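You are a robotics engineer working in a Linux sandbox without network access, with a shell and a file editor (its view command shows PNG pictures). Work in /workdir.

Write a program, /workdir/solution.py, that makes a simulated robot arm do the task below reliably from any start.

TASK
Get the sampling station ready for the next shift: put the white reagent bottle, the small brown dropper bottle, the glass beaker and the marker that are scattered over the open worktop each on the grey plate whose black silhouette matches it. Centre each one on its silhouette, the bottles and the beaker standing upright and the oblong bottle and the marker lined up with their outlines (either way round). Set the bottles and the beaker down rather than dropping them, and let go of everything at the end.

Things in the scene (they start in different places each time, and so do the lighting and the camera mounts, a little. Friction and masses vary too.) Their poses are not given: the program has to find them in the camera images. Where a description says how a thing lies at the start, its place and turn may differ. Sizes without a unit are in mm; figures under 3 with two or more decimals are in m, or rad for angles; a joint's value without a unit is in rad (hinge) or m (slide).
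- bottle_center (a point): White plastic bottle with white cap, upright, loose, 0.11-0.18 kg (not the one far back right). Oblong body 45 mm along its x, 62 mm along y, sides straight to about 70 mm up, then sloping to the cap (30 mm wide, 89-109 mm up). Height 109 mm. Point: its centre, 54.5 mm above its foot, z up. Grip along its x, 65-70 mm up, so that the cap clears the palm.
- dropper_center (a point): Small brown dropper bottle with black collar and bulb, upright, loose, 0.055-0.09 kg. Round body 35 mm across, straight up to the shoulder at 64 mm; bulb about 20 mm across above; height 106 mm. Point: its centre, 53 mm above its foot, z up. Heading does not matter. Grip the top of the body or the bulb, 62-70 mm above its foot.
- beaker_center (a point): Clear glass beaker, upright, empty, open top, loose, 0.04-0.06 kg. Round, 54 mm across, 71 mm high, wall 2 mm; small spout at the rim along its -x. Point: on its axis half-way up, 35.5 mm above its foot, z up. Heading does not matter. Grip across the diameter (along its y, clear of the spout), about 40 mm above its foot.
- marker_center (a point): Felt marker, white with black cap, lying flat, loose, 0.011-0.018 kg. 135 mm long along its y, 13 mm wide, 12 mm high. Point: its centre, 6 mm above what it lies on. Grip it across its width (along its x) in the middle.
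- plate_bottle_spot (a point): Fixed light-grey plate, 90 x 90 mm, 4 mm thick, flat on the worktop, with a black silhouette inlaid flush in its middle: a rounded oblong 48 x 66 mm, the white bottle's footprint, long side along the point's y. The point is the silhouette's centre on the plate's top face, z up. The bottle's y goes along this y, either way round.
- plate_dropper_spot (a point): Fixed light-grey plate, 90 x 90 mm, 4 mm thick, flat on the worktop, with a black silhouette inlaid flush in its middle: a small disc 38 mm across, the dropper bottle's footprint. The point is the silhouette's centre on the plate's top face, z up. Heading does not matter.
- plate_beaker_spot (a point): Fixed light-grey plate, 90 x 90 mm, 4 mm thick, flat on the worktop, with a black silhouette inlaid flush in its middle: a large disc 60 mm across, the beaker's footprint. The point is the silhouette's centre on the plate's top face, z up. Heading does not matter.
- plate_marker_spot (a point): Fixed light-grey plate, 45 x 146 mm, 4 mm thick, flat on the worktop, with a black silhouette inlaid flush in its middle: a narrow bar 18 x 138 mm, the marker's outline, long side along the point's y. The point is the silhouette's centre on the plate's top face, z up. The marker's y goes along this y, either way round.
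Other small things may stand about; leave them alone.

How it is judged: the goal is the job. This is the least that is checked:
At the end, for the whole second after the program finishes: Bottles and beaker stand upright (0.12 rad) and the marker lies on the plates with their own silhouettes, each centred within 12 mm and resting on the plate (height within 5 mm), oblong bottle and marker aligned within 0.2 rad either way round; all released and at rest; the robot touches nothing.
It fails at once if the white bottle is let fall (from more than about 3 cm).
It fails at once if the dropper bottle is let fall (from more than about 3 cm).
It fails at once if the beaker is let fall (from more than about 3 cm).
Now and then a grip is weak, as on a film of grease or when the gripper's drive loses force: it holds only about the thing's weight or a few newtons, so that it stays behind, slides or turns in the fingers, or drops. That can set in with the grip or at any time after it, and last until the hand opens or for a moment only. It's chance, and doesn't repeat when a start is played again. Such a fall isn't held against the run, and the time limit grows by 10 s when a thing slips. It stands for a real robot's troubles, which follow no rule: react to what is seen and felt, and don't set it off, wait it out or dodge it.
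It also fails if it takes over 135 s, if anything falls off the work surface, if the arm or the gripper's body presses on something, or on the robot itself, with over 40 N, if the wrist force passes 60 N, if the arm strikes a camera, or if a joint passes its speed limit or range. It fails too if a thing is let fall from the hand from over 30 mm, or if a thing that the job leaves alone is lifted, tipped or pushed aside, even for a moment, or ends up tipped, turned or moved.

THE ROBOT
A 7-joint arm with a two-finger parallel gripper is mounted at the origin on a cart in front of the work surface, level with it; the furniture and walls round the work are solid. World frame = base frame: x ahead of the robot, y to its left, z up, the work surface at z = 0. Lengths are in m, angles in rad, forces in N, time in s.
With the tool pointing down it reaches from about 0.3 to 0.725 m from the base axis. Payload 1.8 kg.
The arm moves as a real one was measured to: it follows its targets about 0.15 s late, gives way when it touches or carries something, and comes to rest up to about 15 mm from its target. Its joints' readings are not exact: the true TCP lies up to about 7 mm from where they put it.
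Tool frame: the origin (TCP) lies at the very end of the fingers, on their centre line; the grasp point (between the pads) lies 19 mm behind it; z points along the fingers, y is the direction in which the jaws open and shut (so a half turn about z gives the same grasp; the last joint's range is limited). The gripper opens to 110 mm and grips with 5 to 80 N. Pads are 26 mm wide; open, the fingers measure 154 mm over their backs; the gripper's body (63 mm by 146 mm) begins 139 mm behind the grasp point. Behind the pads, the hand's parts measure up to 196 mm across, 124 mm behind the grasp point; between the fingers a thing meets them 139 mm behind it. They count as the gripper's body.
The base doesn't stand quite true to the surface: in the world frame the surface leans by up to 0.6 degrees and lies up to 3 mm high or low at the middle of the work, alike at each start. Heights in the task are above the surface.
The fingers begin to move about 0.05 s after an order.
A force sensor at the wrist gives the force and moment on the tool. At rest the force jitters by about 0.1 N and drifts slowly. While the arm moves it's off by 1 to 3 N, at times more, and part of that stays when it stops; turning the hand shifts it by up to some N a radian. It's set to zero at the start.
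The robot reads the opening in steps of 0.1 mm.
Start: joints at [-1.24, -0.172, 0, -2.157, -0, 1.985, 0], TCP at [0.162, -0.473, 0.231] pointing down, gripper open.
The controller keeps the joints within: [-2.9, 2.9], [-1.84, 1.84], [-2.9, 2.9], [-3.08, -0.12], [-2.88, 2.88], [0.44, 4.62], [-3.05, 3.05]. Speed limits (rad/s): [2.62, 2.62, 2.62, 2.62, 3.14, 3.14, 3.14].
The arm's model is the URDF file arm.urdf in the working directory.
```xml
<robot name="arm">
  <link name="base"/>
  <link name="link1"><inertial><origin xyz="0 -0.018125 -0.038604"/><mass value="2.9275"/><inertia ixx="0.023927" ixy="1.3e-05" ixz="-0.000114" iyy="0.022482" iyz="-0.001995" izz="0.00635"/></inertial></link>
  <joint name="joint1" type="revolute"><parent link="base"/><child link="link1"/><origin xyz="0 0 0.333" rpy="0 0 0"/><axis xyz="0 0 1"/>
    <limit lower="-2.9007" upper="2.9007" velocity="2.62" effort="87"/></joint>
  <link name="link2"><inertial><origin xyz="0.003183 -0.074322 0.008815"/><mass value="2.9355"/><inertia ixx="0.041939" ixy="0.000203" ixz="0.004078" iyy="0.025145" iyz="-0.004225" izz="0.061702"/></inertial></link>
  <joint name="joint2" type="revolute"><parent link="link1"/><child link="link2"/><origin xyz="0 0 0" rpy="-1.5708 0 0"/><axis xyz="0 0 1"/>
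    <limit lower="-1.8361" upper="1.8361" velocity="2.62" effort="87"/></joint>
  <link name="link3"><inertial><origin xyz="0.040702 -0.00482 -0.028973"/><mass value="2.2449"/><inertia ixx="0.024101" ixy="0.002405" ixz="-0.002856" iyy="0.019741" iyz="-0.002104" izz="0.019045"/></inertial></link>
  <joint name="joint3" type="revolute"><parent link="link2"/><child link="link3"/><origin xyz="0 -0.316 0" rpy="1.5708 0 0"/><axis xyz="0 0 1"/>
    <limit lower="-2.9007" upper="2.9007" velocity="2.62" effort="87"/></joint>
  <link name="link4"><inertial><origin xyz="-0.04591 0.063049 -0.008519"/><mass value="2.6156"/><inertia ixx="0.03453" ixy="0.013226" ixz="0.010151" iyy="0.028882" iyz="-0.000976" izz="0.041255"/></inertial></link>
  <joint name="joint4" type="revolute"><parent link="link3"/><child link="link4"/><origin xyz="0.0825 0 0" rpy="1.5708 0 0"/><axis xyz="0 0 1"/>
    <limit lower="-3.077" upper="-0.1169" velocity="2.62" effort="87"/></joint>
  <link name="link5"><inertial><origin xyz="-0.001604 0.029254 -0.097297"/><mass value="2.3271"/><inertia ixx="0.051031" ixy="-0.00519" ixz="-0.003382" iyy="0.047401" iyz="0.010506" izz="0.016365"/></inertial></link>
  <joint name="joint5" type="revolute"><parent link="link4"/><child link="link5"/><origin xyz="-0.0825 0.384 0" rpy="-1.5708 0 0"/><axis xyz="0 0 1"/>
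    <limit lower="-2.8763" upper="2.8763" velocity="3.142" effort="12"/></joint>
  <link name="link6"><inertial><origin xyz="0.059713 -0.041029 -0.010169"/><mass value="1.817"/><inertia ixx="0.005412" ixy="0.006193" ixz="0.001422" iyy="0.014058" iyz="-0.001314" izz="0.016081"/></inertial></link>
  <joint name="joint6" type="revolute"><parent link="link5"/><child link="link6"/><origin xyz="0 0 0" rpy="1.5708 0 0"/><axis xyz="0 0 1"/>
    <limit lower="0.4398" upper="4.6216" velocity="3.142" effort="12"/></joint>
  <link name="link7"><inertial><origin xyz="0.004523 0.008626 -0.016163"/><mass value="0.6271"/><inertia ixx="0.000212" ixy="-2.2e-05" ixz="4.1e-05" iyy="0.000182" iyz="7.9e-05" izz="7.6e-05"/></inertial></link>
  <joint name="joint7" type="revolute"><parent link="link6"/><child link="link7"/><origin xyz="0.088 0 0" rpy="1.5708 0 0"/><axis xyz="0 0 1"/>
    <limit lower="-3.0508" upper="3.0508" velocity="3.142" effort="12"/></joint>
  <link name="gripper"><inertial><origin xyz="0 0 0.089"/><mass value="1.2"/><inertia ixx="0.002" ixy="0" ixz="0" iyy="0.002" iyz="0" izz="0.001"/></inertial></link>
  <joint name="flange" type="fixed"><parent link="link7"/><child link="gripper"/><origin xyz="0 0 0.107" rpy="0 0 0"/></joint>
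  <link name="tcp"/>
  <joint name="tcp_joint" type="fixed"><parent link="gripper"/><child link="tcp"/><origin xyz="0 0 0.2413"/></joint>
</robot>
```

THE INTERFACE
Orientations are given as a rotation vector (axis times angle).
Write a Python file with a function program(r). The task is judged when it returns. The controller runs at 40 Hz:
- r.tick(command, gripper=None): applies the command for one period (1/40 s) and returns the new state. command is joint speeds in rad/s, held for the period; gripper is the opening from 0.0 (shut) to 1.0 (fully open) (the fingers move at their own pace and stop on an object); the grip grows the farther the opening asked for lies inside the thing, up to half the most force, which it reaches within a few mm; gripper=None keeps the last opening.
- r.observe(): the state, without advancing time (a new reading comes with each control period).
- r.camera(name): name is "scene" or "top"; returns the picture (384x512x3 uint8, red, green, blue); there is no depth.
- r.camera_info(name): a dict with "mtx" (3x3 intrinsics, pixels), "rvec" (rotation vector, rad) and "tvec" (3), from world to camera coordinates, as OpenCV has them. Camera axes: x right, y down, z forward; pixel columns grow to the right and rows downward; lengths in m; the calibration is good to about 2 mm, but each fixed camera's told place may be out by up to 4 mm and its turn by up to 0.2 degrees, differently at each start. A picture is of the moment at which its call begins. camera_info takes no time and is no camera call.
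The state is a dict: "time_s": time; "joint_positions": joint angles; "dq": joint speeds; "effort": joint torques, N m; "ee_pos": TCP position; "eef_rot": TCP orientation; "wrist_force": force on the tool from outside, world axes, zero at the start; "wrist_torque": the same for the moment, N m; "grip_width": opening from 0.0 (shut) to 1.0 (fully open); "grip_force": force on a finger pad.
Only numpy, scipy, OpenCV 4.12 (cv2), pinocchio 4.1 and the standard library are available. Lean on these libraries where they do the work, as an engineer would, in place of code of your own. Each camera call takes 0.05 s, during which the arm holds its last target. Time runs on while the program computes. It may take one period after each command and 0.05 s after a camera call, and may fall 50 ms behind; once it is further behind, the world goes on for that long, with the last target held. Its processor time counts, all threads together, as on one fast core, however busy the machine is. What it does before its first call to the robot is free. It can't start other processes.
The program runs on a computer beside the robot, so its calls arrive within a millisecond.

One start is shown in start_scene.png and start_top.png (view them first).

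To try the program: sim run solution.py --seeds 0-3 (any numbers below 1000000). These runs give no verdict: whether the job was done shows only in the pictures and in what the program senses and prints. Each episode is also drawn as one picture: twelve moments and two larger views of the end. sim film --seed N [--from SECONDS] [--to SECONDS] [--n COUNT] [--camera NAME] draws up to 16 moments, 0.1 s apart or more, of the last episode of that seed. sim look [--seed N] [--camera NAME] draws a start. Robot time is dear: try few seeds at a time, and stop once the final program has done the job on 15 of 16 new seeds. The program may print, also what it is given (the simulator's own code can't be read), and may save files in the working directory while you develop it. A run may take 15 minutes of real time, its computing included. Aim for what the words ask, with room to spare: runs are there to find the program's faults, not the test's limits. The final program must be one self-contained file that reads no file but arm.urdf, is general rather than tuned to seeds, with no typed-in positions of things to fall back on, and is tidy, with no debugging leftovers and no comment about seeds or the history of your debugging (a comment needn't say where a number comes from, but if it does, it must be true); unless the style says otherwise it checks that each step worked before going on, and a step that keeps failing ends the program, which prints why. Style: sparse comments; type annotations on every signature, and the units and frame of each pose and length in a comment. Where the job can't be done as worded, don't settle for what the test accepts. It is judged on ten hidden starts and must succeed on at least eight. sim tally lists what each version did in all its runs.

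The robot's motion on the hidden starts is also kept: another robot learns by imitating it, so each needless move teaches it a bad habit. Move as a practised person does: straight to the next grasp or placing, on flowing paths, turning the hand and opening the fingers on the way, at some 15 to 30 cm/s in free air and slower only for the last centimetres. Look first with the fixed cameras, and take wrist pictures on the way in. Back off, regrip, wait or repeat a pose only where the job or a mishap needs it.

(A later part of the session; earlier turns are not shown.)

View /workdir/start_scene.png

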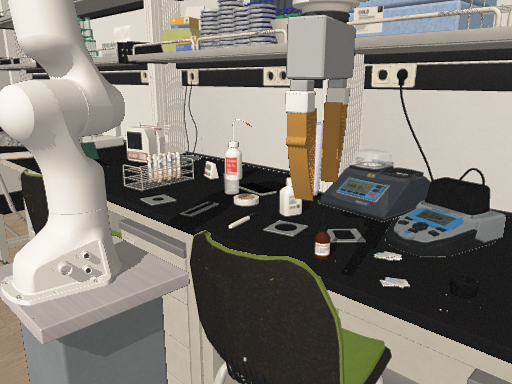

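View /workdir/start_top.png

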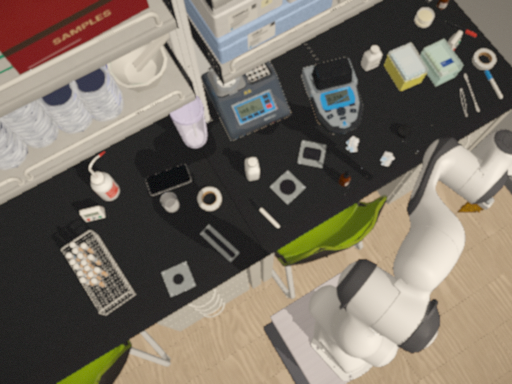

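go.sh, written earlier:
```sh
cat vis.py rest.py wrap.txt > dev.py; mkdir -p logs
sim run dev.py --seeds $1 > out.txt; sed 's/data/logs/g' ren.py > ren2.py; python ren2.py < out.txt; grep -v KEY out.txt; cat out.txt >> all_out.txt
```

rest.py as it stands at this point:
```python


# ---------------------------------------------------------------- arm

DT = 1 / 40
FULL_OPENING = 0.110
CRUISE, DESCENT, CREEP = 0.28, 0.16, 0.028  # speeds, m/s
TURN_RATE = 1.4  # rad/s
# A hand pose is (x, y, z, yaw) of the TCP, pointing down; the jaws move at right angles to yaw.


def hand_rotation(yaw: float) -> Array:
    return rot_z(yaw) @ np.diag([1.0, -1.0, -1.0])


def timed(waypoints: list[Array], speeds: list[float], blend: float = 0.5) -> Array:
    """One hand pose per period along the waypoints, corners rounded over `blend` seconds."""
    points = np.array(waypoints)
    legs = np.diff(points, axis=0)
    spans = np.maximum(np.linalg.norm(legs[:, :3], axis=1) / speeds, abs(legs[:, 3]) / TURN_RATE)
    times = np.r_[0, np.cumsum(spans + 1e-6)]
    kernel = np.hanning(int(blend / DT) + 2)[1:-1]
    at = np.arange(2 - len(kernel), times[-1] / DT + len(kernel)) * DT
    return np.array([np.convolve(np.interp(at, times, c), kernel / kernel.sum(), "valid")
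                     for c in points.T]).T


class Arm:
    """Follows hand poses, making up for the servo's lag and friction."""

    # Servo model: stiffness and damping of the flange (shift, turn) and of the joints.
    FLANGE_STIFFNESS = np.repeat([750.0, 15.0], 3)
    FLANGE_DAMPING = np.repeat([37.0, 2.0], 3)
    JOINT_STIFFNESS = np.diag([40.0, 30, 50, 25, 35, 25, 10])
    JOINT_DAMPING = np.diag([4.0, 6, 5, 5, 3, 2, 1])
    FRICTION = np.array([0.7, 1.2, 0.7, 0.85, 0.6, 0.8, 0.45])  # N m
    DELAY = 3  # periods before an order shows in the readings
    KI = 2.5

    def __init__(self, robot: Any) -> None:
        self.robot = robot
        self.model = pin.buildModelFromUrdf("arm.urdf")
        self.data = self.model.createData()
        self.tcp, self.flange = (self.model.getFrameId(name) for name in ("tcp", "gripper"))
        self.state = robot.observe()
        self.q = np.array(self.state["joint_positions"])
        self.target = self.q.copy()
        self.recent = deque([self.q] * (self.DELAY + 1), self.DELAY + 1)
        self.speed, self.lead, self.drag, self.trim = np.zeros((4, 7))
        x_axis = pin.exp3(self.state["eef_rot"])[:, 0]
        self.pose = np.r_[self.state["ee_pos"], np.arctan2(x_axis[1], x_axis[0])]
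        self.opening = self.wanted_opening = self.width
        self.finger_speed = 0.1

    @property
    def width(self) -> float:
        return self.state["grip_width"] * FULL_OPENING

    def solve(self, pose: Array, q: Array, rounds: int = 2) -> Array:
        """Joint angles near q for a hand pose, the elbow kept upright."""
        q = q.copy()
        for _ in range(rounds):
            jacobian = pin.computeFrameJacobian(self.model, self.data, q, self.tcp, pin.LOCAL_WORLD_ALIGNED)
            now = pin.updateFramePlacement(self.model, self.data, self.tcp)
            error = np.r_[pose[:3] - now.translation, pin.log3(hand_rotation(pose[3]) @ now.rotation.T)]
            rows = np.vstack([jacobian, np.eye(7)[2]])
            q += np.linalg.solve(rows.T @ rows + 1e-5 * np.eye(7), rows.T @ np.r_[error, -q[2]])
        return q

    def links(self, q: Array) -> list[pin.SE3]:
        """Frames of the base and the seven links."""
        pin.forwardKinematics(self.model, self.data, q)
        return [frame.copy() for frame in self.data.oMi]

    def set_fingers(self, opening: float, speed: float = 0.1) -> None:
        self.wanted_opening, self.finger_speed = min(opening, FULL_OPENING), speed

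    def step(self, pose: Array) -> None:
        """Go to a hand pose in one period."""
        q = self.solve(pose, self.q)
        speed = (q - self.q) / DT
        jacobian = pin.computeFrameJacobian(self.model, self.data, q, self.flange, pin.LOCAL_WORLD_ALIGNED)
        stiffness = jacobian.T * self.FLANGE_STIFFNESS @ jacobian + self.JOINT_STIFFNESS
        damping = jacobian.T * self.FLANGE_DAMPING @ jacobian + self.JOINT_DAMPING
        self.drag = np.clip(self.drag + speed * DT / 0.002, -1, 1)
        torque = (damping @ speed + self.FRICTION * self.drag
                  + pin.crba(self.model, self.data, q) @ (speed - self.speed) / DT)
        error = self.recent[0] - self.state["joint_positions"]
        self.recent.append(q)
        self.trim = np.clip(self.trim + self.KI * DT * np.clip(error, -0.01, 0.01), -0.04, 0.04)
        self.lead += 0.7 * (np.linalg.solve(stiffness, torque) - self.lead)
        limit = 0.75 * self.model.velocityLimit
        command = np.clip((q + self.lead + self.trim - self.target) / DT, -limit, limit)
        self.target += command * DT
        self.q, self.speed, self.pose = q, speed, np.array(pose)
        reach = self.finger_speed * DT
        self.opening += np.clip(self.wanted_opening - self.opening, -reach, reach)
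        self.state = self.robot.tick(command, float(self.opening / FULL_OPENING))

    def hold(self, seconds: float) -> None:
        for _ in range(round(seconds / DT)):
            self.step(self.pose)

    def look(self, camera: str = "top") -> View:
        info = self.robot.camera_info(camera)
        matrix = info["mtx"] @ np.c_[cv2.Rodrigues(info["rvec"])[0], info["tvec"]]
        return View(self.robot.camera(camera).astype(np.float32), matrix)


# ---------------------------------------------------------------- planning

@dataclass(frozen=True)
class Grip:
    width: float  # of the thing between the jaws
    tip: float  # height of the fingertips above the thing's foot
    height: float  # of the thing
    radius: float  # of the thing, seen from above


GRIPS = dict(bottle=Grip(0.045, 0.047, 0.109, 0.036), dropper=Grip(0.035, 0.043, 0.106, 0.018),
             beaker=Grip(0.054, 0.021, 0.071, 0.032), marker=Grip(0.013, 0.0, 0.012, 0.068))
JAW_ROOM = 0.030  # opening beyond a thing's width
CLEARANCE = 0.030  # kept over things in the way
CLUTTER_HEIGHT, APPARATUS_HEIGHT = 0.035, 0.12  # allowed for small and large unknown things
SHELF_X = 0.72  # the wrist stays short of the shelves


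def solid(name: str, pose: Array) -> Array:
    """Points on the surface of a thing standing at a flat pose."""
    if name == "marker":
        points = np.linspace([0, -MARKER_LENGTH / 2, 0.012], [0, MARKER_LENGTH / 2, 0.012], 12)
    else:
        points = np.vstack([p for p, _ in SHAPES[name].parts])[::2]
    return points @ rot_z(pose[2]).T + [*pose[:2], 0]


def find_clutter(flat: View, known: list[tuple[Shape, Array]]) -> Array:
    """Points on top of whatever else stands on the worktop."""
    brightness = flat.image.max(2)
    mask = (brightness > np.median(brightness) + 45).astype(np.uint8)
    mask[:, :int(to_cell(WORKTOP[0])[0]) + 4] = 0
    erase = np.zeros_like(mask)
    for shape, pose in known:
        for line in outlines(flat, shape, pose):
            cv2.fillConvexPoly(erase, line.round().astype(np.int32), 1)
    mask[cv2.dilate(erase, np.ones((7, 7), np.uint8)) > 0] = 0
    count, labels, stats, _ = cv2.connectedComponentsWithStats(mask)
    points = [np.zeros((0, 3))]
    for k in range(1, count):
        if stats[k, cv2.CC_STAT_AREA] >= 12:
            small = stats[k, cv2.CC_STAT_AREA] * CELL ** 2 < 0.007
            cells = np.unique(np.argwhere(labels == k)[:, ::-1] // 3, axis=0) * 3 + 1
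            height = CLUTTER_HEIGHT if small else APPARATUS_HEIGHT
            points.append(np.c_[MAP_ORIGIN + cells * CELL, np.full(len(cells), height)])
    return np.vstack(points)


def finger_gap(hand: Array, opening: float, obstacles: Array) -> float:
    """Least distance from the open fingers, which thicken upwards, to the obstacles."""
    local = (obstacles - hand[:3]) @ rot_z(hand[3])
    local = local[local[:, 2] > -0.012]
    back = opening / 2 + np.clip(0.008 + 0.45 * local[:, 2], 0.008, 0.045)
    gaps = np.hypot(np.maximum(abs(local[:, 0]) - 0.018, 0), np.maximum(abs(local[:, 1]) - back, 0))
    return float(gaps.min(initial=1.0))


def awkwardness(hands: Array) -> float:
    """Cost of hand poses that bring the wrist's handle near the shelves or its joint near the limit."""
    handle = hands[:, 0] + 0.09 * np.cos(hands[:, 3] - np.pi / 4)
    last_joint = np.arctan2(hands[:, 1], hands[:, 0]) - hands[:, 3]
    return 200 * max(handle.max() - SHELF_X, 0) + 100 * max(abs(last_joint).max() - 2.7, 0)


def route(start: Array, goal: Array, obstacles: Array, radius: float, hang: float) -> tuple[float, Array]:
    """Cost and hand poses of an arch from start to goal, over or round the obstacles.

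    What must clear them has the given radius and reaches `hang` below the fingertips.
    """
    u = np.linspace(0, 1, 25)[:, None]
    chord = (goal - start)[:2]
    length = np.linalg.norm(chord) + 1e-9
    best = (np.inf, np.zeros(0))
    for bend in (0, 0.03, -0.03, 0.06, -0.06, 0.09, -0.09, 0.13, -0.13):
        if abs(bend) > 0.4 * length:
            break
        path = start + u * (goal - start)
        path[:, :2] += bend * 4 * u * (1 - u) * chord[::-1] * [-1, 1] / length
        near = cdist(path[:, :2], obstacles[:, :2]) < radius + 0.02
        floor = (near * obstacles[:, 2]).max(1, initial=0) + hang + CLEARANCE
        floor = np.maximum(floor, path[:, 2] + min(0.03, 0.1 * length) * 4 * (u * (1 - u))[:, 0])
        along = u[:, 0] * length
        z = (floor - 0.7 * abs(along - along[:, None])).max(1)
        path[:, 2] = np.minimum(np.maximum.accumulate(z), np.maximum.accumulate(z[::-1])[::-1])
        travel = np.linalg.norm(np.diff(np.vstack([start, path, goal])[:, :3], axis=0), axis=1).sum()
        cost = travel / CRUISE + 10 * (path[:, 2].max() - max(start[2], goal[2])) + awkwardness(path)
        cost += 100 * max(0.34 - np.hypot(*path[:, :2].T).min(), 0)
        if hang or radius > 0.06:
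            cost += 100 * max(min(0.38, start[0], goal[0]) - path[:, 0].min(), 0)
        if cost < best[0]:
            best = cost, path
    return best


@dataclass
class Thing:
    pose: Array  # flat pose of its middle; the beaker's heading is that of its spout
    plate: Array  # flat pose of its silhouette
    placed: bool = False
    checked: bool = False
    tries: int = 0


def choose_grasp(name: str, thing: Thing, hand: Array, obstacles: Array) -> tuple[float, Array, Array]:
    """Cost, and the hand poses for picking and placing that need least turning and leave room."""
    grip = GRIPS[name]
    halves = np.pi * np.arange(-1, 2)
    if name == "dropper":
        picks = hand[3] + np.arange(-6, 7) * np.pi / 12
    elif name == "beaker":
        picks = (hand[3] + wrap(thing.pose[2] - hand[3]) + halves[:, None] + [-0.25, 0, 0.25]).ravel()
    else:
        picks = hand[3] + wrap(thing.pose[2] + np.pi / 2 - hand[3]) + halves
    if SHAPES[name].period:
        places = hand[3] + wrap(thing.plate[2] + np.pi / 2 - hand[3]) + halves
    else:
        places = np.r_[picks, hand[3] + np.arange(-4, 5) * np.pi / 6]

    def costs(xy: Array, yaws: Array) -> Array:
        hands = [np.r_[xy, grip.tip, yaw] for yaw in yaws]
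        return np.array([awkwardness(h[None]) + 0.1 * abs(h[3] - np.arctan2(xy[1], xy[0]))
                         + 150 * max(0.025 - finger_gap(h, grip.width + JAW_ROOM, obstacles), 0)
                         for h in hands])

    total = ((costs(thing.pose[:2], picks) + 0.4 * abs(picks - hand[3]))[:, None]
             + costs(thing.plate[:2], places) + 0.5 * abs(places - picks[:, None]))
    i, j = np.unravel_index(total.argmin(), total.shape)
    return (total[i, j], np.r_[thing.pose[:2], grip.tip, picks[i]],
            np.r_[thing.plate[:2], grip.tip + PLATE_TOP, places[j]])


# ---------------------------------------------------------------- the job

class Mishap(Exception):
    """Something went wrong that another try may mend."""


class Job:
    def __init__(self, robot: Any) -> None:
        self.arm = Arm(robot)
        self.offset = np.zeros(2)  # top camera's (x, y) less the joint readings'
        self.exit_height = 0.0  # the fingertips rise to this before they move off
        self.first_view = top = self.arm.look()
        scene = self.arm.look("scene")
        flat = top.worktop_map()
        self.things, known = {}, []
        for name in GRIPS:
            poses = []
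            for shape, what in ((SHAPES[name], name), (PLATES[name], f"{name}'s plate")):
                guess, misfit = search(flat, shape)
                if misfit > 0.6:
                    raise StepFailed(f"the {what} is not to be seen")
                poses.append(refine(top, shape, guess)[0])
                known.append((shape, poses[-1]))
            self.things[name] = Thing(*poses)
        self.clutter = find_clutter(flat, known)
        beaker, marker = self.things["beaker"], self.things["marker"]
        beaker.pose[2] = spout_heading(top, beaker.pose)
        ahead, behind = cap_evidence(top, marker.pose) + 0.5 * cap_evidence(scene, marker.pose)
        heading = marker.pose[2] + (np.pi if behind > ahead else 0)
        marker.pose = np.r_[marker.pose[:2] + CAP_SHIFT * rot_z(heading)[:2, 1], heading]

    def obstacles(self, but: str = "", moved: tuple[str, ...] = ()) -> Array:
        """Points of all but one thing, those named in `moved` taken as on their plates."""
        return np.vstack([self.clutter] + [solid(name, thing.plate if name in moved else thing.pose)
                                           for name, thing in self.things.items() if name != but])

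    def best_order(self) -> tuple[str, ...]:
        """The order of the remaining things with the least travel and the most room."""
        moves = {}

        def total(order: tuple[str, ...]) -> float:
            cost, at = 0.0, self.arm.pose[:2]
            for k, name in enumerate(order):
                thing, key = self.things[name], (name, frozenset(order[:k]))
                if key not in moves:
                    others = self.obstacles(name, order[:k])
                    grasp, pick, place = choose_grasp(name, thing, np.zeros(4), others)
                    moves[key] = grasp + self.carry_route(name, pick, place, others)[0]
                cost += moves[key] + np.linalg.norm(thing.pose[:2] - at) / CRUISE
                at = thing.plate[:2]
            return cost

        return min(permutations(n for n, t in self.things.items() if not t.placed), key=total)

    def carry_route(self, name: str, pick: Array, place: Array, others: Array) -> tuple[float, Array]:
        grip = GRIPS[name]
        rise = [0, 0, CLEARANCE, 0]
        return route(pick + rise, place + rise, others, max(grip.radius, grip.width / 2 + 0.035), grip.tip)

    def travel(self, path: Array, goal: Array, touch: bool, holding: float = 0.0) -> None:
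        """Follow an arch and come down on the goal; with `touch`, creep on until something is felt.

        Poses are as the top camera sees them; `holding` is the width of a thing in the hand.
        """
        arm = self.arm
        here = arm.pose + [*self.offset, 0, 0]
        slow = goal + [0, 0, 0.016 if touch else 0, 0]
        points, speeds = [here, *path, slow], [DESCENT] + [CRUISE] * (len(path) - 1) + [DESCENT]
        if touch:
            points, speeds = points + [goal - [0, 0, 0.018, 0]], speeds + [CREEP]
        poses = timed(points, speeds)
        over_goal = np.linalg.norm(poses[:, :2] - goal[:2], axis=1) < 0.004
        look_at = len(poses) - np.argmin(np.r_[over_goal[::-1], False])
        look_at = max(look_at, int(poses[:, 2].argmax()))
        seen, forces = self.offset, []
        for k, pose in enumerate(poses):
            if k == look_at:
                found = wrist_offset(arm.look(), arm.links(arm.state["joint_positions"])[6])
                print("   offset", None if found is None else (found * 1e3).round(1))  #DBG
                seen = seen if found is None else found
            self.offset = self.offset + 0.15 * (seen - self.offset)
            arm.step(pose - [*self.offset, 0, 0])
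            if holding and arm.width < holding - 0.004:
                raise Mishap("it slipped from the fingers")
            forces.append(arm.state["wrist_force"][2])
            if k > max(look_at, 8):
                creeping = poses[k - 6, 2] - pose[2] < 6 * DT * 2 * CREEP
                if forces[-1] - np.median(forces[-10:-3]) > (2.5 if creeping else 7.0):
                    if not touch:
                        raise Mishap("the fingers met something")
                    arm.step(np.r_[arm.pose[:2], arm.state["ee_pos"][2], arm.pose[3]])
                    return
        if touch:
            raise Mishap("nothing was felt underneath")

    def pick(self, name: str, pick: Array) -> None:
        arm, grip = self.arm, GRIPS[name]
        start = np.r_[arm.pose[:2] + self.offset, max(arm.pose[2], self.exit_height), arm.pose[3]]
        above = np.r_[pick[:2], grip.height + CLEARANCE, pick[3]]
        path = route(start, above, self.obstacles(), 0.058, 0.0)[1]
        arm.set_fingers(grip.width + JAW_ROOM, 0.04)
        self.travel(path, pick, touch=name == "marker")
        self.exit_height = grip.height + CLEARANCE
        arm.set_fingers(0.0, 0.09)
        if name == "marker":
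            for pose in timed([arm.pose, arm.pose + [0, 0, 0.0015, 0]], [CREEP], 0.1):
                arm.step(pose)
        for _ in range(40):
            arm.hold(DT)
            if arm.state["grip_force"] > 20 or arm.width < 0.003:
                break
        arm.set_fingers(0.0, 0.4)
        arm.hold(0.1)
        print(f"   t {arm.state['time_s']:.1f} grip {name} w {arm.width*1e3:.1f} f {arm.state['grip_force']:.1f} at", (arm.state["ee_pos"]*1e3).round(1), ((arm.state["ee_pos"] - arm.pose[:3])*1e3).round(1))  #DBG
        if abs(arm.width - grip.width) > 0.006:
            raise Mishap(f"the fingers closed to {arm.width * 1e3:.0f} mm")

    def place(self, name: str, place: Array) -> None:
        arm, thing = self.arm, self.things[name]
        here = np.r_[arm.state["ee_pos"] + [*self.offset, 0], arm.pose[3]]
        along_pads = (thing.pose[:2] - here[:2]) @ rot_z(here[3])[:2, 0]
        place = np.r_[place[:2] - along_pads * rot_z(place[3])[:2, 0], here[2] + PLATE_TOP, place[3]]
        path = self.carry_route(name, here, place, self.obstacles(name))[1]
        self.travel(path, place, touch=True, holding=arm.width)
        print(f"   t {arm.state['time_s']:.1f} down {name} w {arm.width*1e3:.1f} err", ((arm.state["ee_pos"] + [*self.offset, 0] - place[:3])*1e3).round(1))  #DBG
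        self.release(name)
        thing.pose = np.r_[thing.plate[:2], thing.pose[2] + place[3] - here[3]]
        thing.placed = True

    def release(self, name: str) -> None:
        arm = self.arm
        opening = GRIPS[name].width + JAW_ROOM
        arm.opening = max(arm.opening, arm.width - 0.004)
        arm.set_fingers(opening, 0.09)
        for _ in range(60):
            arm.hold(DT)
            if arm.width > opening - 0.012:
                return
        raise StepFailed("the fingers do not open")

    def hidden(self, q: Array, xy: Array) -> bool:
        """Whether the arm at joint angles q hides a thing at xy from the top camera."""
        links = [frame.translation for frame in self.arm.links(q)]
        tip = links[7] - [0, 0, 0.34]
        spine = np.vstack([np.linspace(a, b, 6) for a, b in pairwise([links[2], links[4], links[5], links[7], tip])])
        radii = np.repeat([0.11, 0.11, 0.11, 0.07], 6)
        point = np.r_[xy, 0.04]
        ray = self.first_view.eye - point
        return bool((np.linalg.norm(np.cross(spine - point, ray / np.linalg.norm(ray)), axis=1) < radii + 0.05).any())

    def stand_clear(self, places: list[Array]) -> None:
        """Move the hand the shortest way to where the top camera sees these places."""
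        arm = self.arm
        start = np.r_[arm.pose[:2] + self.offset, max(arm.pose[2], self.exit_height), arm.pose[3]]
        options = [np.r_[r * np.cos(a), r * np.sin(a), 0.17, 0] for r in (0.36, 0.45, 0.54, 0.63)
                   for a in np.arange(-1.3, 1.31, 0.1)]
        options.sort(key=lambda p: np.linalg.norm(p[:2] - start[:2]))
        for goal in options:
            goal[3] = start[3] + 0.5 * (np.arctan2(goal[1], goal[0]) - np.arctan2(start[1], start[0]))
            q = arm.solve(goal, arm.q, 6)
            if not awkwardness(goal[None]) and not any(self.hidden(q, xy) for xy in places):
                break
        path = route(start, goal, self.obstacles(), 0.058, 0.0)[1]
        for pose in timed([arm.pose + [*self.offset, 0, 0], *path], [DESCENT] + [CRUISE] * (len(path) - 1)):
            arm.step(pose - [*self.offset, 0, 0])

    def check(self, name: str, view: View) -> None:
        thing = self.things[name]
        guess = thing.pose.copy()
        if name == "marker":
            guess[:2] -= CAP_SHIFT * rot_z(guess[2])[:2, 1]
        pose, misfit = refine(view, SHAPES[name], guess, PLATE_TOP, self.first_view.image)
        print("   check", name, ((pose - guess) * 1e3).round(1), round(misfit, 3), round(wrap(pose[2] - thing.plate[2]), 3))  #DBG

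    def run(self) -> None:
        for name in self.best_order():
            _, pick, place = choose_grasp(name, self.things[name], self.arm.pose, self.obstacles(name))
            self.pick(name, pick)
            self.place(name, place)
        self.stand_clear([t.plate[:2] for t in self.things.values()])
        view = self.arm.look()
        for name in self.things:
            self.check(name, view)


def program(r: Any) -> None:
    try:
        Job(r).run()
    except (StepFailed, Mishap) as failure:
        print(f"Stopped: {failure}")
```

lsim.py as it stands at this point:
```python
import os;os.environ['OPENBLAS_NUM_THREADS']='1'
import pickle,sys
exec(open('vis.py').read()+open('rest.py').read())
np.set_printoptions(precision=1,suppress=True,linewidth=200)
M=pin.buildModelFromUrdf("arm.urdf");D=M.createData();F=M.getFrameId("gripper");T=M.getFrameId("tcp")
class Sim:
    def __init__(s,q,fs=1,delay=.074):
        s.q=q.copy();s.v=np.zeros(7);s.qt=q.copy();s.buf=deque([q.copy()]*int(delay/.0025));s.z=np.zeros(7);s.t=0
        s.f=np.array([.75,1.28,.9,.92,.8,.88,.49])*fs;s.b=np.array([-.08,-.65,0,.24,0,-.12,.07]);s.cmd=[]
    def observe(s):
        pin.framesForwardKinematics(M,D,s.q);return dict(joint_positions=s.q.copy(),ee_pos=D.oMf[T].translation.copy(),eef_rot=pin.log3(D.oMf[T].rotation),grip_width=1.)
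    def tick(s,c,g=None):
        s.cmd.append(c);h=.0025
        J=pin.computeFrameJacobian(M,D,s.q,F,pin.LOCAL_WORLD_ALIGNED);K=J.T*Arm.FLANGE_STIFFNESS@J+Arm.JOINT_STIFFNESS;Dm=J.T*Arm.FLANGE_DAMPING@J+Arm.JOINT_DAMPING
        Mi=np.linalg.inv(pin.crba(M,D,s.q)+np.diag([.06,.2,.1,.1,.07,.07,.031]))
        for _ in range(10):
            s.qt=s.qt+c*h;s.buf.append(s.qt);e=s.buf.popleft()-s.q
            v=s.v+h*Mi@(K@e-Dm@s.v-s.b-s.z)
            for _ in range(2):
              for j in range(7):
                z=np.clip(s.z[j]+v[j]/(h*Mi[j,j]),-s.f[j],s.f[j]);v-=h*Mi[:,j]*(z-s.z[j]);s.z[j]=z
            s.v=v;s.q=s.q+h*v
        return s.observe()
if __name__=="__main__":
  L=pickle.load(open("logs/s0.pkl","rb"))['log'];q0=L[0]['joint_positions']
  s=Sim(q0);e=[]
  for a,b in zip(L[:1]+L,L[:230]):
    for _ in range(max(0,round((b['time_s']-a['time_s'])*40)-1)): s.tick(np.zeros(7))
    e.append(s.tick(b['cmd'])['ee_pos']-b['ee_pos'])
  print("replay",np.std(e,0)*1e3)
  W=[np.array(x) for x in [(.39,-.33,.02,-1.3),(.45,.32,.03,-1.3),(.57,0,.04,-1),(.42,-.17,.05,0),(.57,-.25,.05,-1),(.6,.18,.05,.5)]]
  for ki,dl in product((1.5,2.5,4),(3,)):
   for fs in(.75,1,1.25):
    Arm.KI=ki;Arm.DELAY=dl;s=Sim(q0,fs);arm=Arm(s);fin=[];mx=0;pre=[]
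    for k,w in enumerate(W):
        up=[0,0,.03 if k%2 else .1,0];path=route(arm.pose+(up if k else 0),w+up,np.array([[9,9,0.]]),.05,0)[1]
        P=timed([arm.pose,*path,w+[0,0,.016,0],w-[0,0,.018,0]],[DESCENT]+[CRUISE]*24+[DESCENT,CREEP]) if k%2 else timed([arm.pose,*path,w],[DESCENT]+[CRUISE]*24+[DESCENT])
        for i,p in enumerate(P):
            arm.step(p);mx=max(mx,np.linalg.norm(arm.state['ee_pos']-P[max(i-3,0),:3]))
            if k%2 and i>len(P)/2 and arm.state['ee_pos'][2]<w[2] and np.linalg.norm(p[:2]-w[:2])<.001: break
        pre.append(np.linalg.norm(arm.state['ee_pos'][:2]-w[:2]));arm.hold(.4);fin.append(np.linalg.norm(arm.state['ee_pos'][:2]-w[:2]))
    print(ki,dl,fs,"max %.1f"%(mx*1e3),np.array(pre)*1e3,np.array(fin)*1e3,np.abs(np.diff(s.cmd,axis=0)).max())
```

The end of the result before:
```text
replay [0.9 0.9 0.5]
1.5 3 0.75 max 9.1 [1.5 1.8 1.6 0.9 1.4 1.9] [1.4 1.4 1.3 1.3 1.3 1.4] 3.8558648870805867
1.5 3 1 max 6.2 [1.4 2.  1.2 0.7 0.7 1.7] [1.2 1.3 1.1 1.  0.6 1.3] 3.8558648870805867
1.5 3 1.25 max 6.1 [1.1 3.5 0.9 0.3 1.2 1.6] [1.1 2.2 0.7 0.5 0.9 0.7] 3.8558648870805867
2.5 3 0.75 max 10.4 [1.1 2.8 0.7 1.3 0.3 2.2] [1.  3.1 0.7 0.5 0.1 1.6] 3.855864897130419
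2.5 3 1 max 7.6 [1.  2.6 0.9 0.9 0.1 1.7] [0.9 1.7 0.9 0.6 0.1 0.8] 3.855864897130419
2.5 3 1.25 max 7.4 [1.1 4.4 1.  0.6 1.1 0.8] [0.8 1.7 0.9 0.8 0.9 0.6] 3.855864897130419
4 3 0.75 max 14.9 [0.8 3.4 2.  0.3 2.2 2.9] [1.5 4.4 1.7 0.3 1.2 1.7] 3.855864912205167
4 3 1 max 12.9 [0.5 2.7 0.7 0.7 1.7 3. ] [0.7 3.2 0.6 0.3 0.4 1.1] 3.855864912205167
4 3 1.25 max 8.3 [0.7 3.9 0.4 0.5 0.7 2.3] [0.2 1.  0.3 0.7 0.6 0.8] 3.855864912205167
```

```bash
cd /workdir; python - <<'E'
s=open('rest.py').read()
s=s.replace("self.drag + speed * DT / 0.002,","self.drag + np.clip(speed * DT / self.DB, -0.3, 0.3),")
s=s.replace("@ (speed - self.speed) / DT)","@ np.clip((speed - self.speed) / DT, -3, 3))")
s=s.replace("self.trim = np.clip(self.trim + self.KI * DT * np.clip(error, -0.01, 0.01), -0.04, 0.04)","gain = self.KI / (1 + (np.linalg.norm(jacobian[:3] @ speed) / self.V0) ** 2)\n        self.trim = np.clip(self.trim + gain * DT * np.clip(error, -0.01, 0.01), -0.04, 0.04)")
s=s.replace("0.7 * (np.linalg.solve(stiffness","self.LP * (np.linalg.solve(stiffness").replace("    KI = 2.5\n","    KI = 2.5\n    V0 = 0.1\n    DB = 0.002\n    LP = 0.7\n")
open('rest.py','w').write(s)
s=open('lsim.py').read()
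s=s.replace("for ki,dl in product((1.5,2.5,4),(3,)):","for ki,v0,db,lp,dl in product((2,3.5),(.08,.2),(.001,.003),(.7,),(3,4)):").replace("Arm.KI=ki;","Arm.KI=ki;Arm.V0=v0;Arm.DB=db;Arm.LP=lp;").replace("print(ki,dl,fs","print(ki,v0,db,lp,dl,fs").replace("np.abs(np.diff(s.cmd,axis=0)).max()","np.abs(np.diff(s.cmd[40:],axis=0)).max(0)").replace("(.75,1,1.25)","(.8,1.15)")
open('lsim.py','w').write(s)
E
python lsim.py
```

```text
replay [0.9 0.9 0.5]
2 0.08 0.001 0.7 3 0.8 max 8.7 [2.1 2.  1.3 0.5 2.  2. ] [2.1 1.3 1.3 0.2 0.8 1.5] [0.1 1.5 0.  0.3 0.  0.7 0.2]
2 0.08 0.001 0.7 3 1.15 max 6.5 [1.  2.  0.8 0.6 1.9 1.2] [1.  0.9 0.8 0.4 0.7 0.4] [0.1 1.5 0.  0.3 0.  0.7 0.2]
2 0.08 0.001 0.7 4 0.8 max 8.4 [3.2 2.1 1.2 0.4 1.3 2.9] [3.2 1.3 0.9 0.2 0.6 1.4] [0.1 1.5 0.  0.3 0.  0.7 0.2]
2 0.08 0.001 0.7 4 1.15 max 5.4 [1.2 2.3 1.6 0.5 1.7 1.6] [1.2 1.1 0.9 0.2 0.8 0.6] [0.1 1.5 0.  0.3 0.  0.7 0.2]
2 0.08 0.003 0.7 3 0.8 max 8.7 [2.1 2.  1.2 0.4 2.  2.2] [2.1 1.7 1.2 0.3 0.7 1.6] [0.1 1.5 0.1 0.3 0.  0.7 0.2]
2 0.08 0.003 0.7 3 1.15 max 6.6 [1.  1.8 0.6 0.5 1.9 1.3] [1.  1.3 0.6 0.5 0.7 0.6] [0.1 1.5 0.1 0.3 0.  0.7 0.2]
2 0.08 0.003 0.7 4 0.8 max 8.3 [3.2 2.3 1.2 0.3 1.3 3. ] [3.2 1.6 0.8 0.4 0.6 1.5] [0.1 1.5 0.1 0.3 0.  0.7 0.2]
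2 0.08 0.003 0.7 4 1.15 max 5.6 [1.2 2.3 1.5 0.3 1.7 1.7] [1.2 1.4 0.8 0.4 0.7 0.7] [0.1 1.5 0.1 0.3 0.  0.7 0.2]
2 0.2 0.001 0.7 3 0.8 max 9.0 [1.5 1.6 1.4 0.2 1.1 2.3] [1.5 1.2 1.2 0.6 1.  1.4] [0.1 1.5 0.  0.3 0.  0.7 0.2]
2 0.2 0.001 0.7 3 1.15 max 7.0 [1.  2.6 0.9 0.3 1.  1.2] [1.  1.1 0.7 0.5 0.6 0.7] [0.1 1.5 0.  0.3 0.  0.7 0.2]
2 0.2 0.001 0.7 4 0.8 max 7.9 [2.8 2.1 2.2 2.  0.6 2.5] [1.8 1.8 1.1 1.4 0.4 1.8] [0.1 1.5 0.  0.3 0.  0.7 0.2]
2 0.2 0.001 0.7 4 1.15 max 6.7 [2.1 2.9 2.2 1.8 1.9 1.7] [0.9 1.4 0.7 1.2 1.8 0.8] [0.1 1.5 0.  0.3 0.  0.7 0.2]
2 0.2 0.003 0.7 3 0.8 max 9.0 [1.5 1.3 1.3 0.2 1.1 2.3] [1.5 1.4 1.1 0.7 1.  1.5] [0.1 1.5 0.1 0.3 0.  0.7 0.2]
2 0.2 0.003 0.7 3 1.15 max 7.1 [1.  2.2 0.9 0.3 1.  1.4] [1.  1.5 0.7 0.5 0.6 0.8] [0.1 1.5 0.1 0.3 0.  0.7 0.2]
2 0.2 0.003 0.7 4 0.8 max 7.5 [2.9 1.9 2.1 2.2 0.6 2.5] [1.9 1.6 1.1 1.3 0.4 1.9] [0.1 1.5 0.1 0.3 0.  0.7 0.2]
2 0.2 0.003 0.7 4 1.15 max 6.7 [2.1 3.2 2.2 1.9 1.8 1.9] [0.9 1.8 0.7 1.2 1.7 0.9] [0.1 1.5 0.1 0.3 0.  0.7 0.2]
3.5 0.08 0.001 0.7 3 0.8 max 10.8 [1.7 4.5 2.1 1.9 0.8 2.1] [1.8 2.3 1.3 1.3 0.2 1.2] [0.1 1.5 0.  0.3 0.  0.7 0.2]
3.5 0.08 0.001 0.7 3 1.15 max 7.9 [1.  2.8 1.  1.2 1.9 0.9] [1.  0.8 0.4 0.4 0.3 0.4] [0.1 1.5 0.  0.3 0.  0.7 0.2]
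3.5 0.08 0.001 0.7 4 0.8 max 11.2 [3.4 3.7 1.6 4.2 1.1 1.8] [3.2 3.  1.2 1.1 0.5 1.1] [0.1 1.5 0.  0.3 0.  0.7 0.2]
3.5 0.08 0.001 0.7 4 1.15 max 6.1 [1.7 1.8 1.9 1.8 1.6 0.9] [1.  0.9 0.3 0.4 0.5 0.2] [0.1 1.5 0.  0.3 0.  0.7 0.2]
3.5 0.08 0.003 0.7 3 0.8 max 10.9 [1.7 5.7 1.4 0.3 0.8 2.5] [1.8 3.  1.3 1.1 0.3 1.9] [0.1 1.5 0.1 0.3 0.  0.7 0.2]
3.5 0.08 0.003 0.7 3 1.15 max 8.2 [1.  2.9 0.9 0.8 1.9 1.1] [1.  1.1 0.2 0.4 0.4 0.6] [0.1 1.5 0.1 0.3 0.  0.7 0.2]
3.5 0.08 0.003 0.7 4 0.8 max 11.2 [3.5 5.1 1.2 1.4 1.  2.6] [3.2 3.3 0.6 1.  0.6 1.9] [0.1 1.5 0.1 0.3 0.  0.7 0.2]
3.5 0.08 0.003 0.7 4 1.15 max 6.2 [1.7 2.  1.9 1.3 1.5 1.3] [1.1 1.2 0.2 0.4 0.6 0.4] [0.1 1.5 0.1 0.3 0.  0.7 0.2]
3.5 0.2 0.001 0.7 3 0.8 max 10.1 [1.1 2.4 0.7 1.1 1.  1.9] [1.  3.8 0.5 1.4 0.8 2.3] [0.1 1.5 0.  0.3 0.  0.7 0.2]
3.5 0.2 0.001 0.7 3 1.15 max 7.4 [1.  2.8 0.9 0.3 0.  1.9] [0.9 1.2 0.8 0.7 0.1 0.9] [0.1 1.5 0.  0.3 0.  0.7 0.2]
3.5 0.2 0.001 0.7 4 0.8 max 7.6 [1.4 3.2 1.2 1.7 1.5 2.3] [1.1 4.3 0.7 0.1 3.2 2.1] [0.1 1.5 0.  0.3 0.  0.7 0.2]
3.5 0.2 0.001 0.7 4 1.15 max 8.3 [1.2 2.5 0.8 1.1 2.3 2. ] [1.  1.4 0.8 0.7 2.3 0.8] [0.1 1.5 0.  0.3 0.  0.7 0.2]
3.5 0.2 0.003 0.7 3 0.8 max 9.8 [1.1 2.9 0.7 1.1 1.  1.8] [1.  4.3 0.5 1.4 0.8 2.8] [0.1 1.5 0.1 0.3 0.  0.7 0.2]
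3.5 0.2 0.003 0.7 3 1.15 max 7.7 [1.  2.8 0.8 0.3 0.  2.2] [0.9 1.9 0.7 0.8 0.2 1.2] [0.1 1.5 0.1 0.3 0.  0.7 0.2]
3.5 0.2 0.003 0.7 4 0.8 max 8.1 [1.5 3.4 1.1 1.6 1.3 2.7] [1.  4.4 0.8 0.2 3.  3.1] [0.1 1.5 0.1 0.3 0.  0.7 0.2]
3.5 0.2 0.003 0.7 4 1.15 max 8.4 [1.2 2.9 0.7 1.1 2.3 2.5] [1.  1.7 0.8 0.8 2.3 1.2] [0.1 1.5 0.1 0.3 0.  0.7 0.2]
```

```bash
cd /workdir; python - <<'E'
s=open('rest.py').read()
s=s.replace("    KI = 2.5\n    V0 = 0.1\n    DB = 0.002\n    LP = 0.7\n","").replace("self.DB","0.002").replace("self.KI","2.0").replace("self.V0","0.2").replace("self.LP","0.7")
s=s.replace('''                    arm.step(np.r_[arm.pose[:2], arm.state["ee_pos"][2], arm.pose[3]])
''','''                    rest = np.r_[arm.pose[:2], arm.state["ee_pos"][2] + (0 if holding else 0.0015), arm.pose[3]]
                    for pose in timed([arm.pose, rest], [2 * CREEP], 0.1):
                        arm.step(pose)
''')
s=s.replace('''        if name == "marker":
            for pose in timed([arm.pose, arm.pose + [0, 0, 0.0015, 0]], [CREEP], 0.1):
                arm.step(pose)
''','')
s=s.replace("if abs(arm.width - grip.width) > 0.006:","if not -0.009 < arm.width - grip.width < 0.004:")
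s=s.replace("radii = np.repeat([0.11, 0.11, 0.11, 0.07], 6)","radii = np.repeat([0.09, 0.10, 0.09, 0.06], 6)").replace("radii + 0.05","radii + 0.04")
s=s.replace("for r in (0.36, 0.45, 0.54, 0.63)","for r in (0.63, 0.54, 0.45, 0.36)")
open('rest.py','w').write(s)
E
time bash go.sh 0-3
```

```text
seed 0: ran (28.9 s, 0.3 s of it while the program computed)
  peaks (forces smoothed over 0.04 s; joint_speed as a share of its limit): {'wrist_N': 11.36, 'joint_speed': 0.55}
  printed:
       offset [-0.2  1.6]
       t 3.1 grip beaker w 50.2 f 40.0 at [ 391.9 -333.8   19.1] [ 0.4 -0.5 -1.9]
       offset [ 1.6 -1.2]
       t 6.8 down beaker w 50.2 err [-0.4  0.1 -0.6]
       offset [ 0.6 -0.5]
       t 10.7 grip dropper w 29.7 f 40.0 at [565.3   2.4  42.2] [ 0.5 -0.4 -0.8]
       offset [0.2 0.6]
       t 12.9 down dropper w 29.7 err [ 0.7  0.6 -0.6]
       offset [-0.3  1.2]
       t 16.1 grip bottle w 42.0 f 39.6 at [ 566.6 -248.6   47.1] [ 0.9 -1.   0.1]
       offset [ 0.7 -0.8]
       t 19.1 down bottle w 42.0 err [-0.3 -0.1 -0.5]
       offset [ 0.2 -0.2]
       t 23.2 grip marker w 9.9 f 40.0 at [469.3 -24.3   5.1] [ 0.  -0.2  0.3]
       offset [ 1.  -0.5]
       t 25.2 down marker w 9.9 err [ 0.3 -0.2 -0.5]
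       check bottle [ -3.6  -0.7 -13. ] 0.081 -0.013
       check dropper [-2.2  1.7  0. ] 0.161 -0.18
       check beaker [-4.3 -6.5  0. ] 0.214 0.381
       check marker [ -1.3  -0.1 -50.7] 0.085 -0.051
seed 1: ran (28.92 s, 0.3 s of it while the program computed)
  peaks (forces smoothed over 0.04 s; joint_speed as a share of its limit): {'wrist_N': 9.09, 'joint_speed': 0.45}
  printed:
       offset [-5.5  8.3]
       t 3.5 grip marker w 9.9 f 40.0 at [ 445.2 -332.6    6.4] [ 1.1 -1.3  0.6]
       offset [-5.3  4.5]
       t 7.0 down marker w 9.9 err [1.2 1.3 0.1]
       offset [-4.6  4. ]
       t 10.1 grip dropper w 29.9 f 40.0 at [430.1 168.2  40.3] [-0.1 -0.3 -2.7]
       offset [-4.9  5.3]
       t 12.4 down dropper w 29.9 err [1.5 0.  0.2]
       offset [-5.6  6. ]
       t 15.8 grip bottle w 41.8 f 39.7 at [598.  -73.3  46.8] [ 0.7 -0.4 -0.2]
       offset [-4.1  3. ]
       t 19.2 down bottle w 41.7 err [-0.5  0.  -0.9]
       offset [-4.5  3.3]
       t 22.3 grip beaker w 51.0 f 39.9 at [553.2 301.6  20.1] [ 0.5  1.  -0.9]
       offset [-5.4  6.5]
       t 25.5 down beaker w 51.0 err [-0.5  0.2  0.3]
       check bottle [-6.1  1.5 -5.8] 0.104 -0.006
       check dropper [1.1 2.4 0. ] 0.138 -1.492
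       check beaker [ 0.6 -1.3  0. ] 0.121 1.428
       check marker [ -1.4   0.6 -19.4] 0.067 -0.019
seed 2: ran (27.85 s, 0.4 s of it while the program computed)
  peaks (forces smoothed over 0.04 s; joint_speed as a share of its limit): {'wrist_N': 10.26, 'joint_speed': 0.58}
  printed:
       offset [0.9 0.6]
       t 3.8 grip dropper w 29.9 f 40.0 at [ 479.5 -171.    41.4] [ 0.5 -0.3 -1.6]
       offset [0.5 1.4]
       t 5.8 down dropper w 29.9 err [ 0.5 -0.5  2.1]
       offset [1.8 2. ]
       t 9.4 grip beaker w 50.9 f 40.0 at [ 411.3 -341.3   18.7] [ 0.8 -0.2 -2.3]
       offset [ 1.8 -0.7]
       t 13.4 down beaker w 50.9 err [3.7 2.  1.7]
       offset [ 3.2 -0.3]
       t 16.5 grip bottle w 41.8 f 39.8 at [482.2 325.4  44.1] [-0.5 -1.3 -2.9]
       offset [1.7 0.5]
       t 18.6 down bottle w 41.8 err [-0.4  0.5  1. ]
       offset [2.4 1. ]
       t 22.2 grip marker w 9.9 f 40.0 at [448.5 -38.4   5.3] [0.7 0.2 0.7]
       offset [ 2.2 -0.5]
       t 24.5 down marker w 9.9 err [ 0.6  0.3 -0.5]
       check bottle [  -2.4    3.1 -102.8] 0.086 -0.103
       check dropper [ 0.6 -1.4  0. ] 0.141 -1.218
       check beaker [3.4 2.7 0. ] 0.105 -0.832
       check marker [-1.1  0.9 -9.9] 0.06 -0.01
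seed 3: ran (16.09 s, 0.32 s of it while the program computed)
  peaks (forces smoothed over 0.04 s; joint_speed as a share of its limit): {'wrist_N': 8.85, 'joint_speed': 0.51}
  printed:
       offset [-0.2 -1.8]
       t 3.2 grip bottle w 42.0 f 39.7 at [ 405.2 -329.    45.2] [ 0.6 -0.6 -1.8]
       offset [-0.8 -2.4]
       t 5.7 down bottle w 41.8 err [ 1.  -1.1 -0.7]
       offset [-1.  -1.9]
       t 9.1 grip beaker w 50.2 f 39.9 at [ 596.7 -166.    20.7] [ 0.6  0.3 -0.3]
       offset [-0.7 -2.3]
       t 11.0 down beaker w 49.6 err [-2.2  0.5  3.6]
       offset [-1.  -1.7]
       t 14.3 grip dropper w 26.9 f 40.0 at [632.7 -75.5  42.6] [ 1.2  0.2 -0.4]
    Stopped: it slipped from the fingers
seed 0 drawn, picture: /workdir/pics/film_23_0.png
seed 1 drawn, picture: /workdir/pics/film_23_1.png
seed 2 drawn, picture: /workdir/pics/film_23_2.png
seed 3 drawn, picture: /workdir/pics/film_23_3.png
4 run

real	1m26.824s
user	0m0.084s
sys	0m0.054s
```

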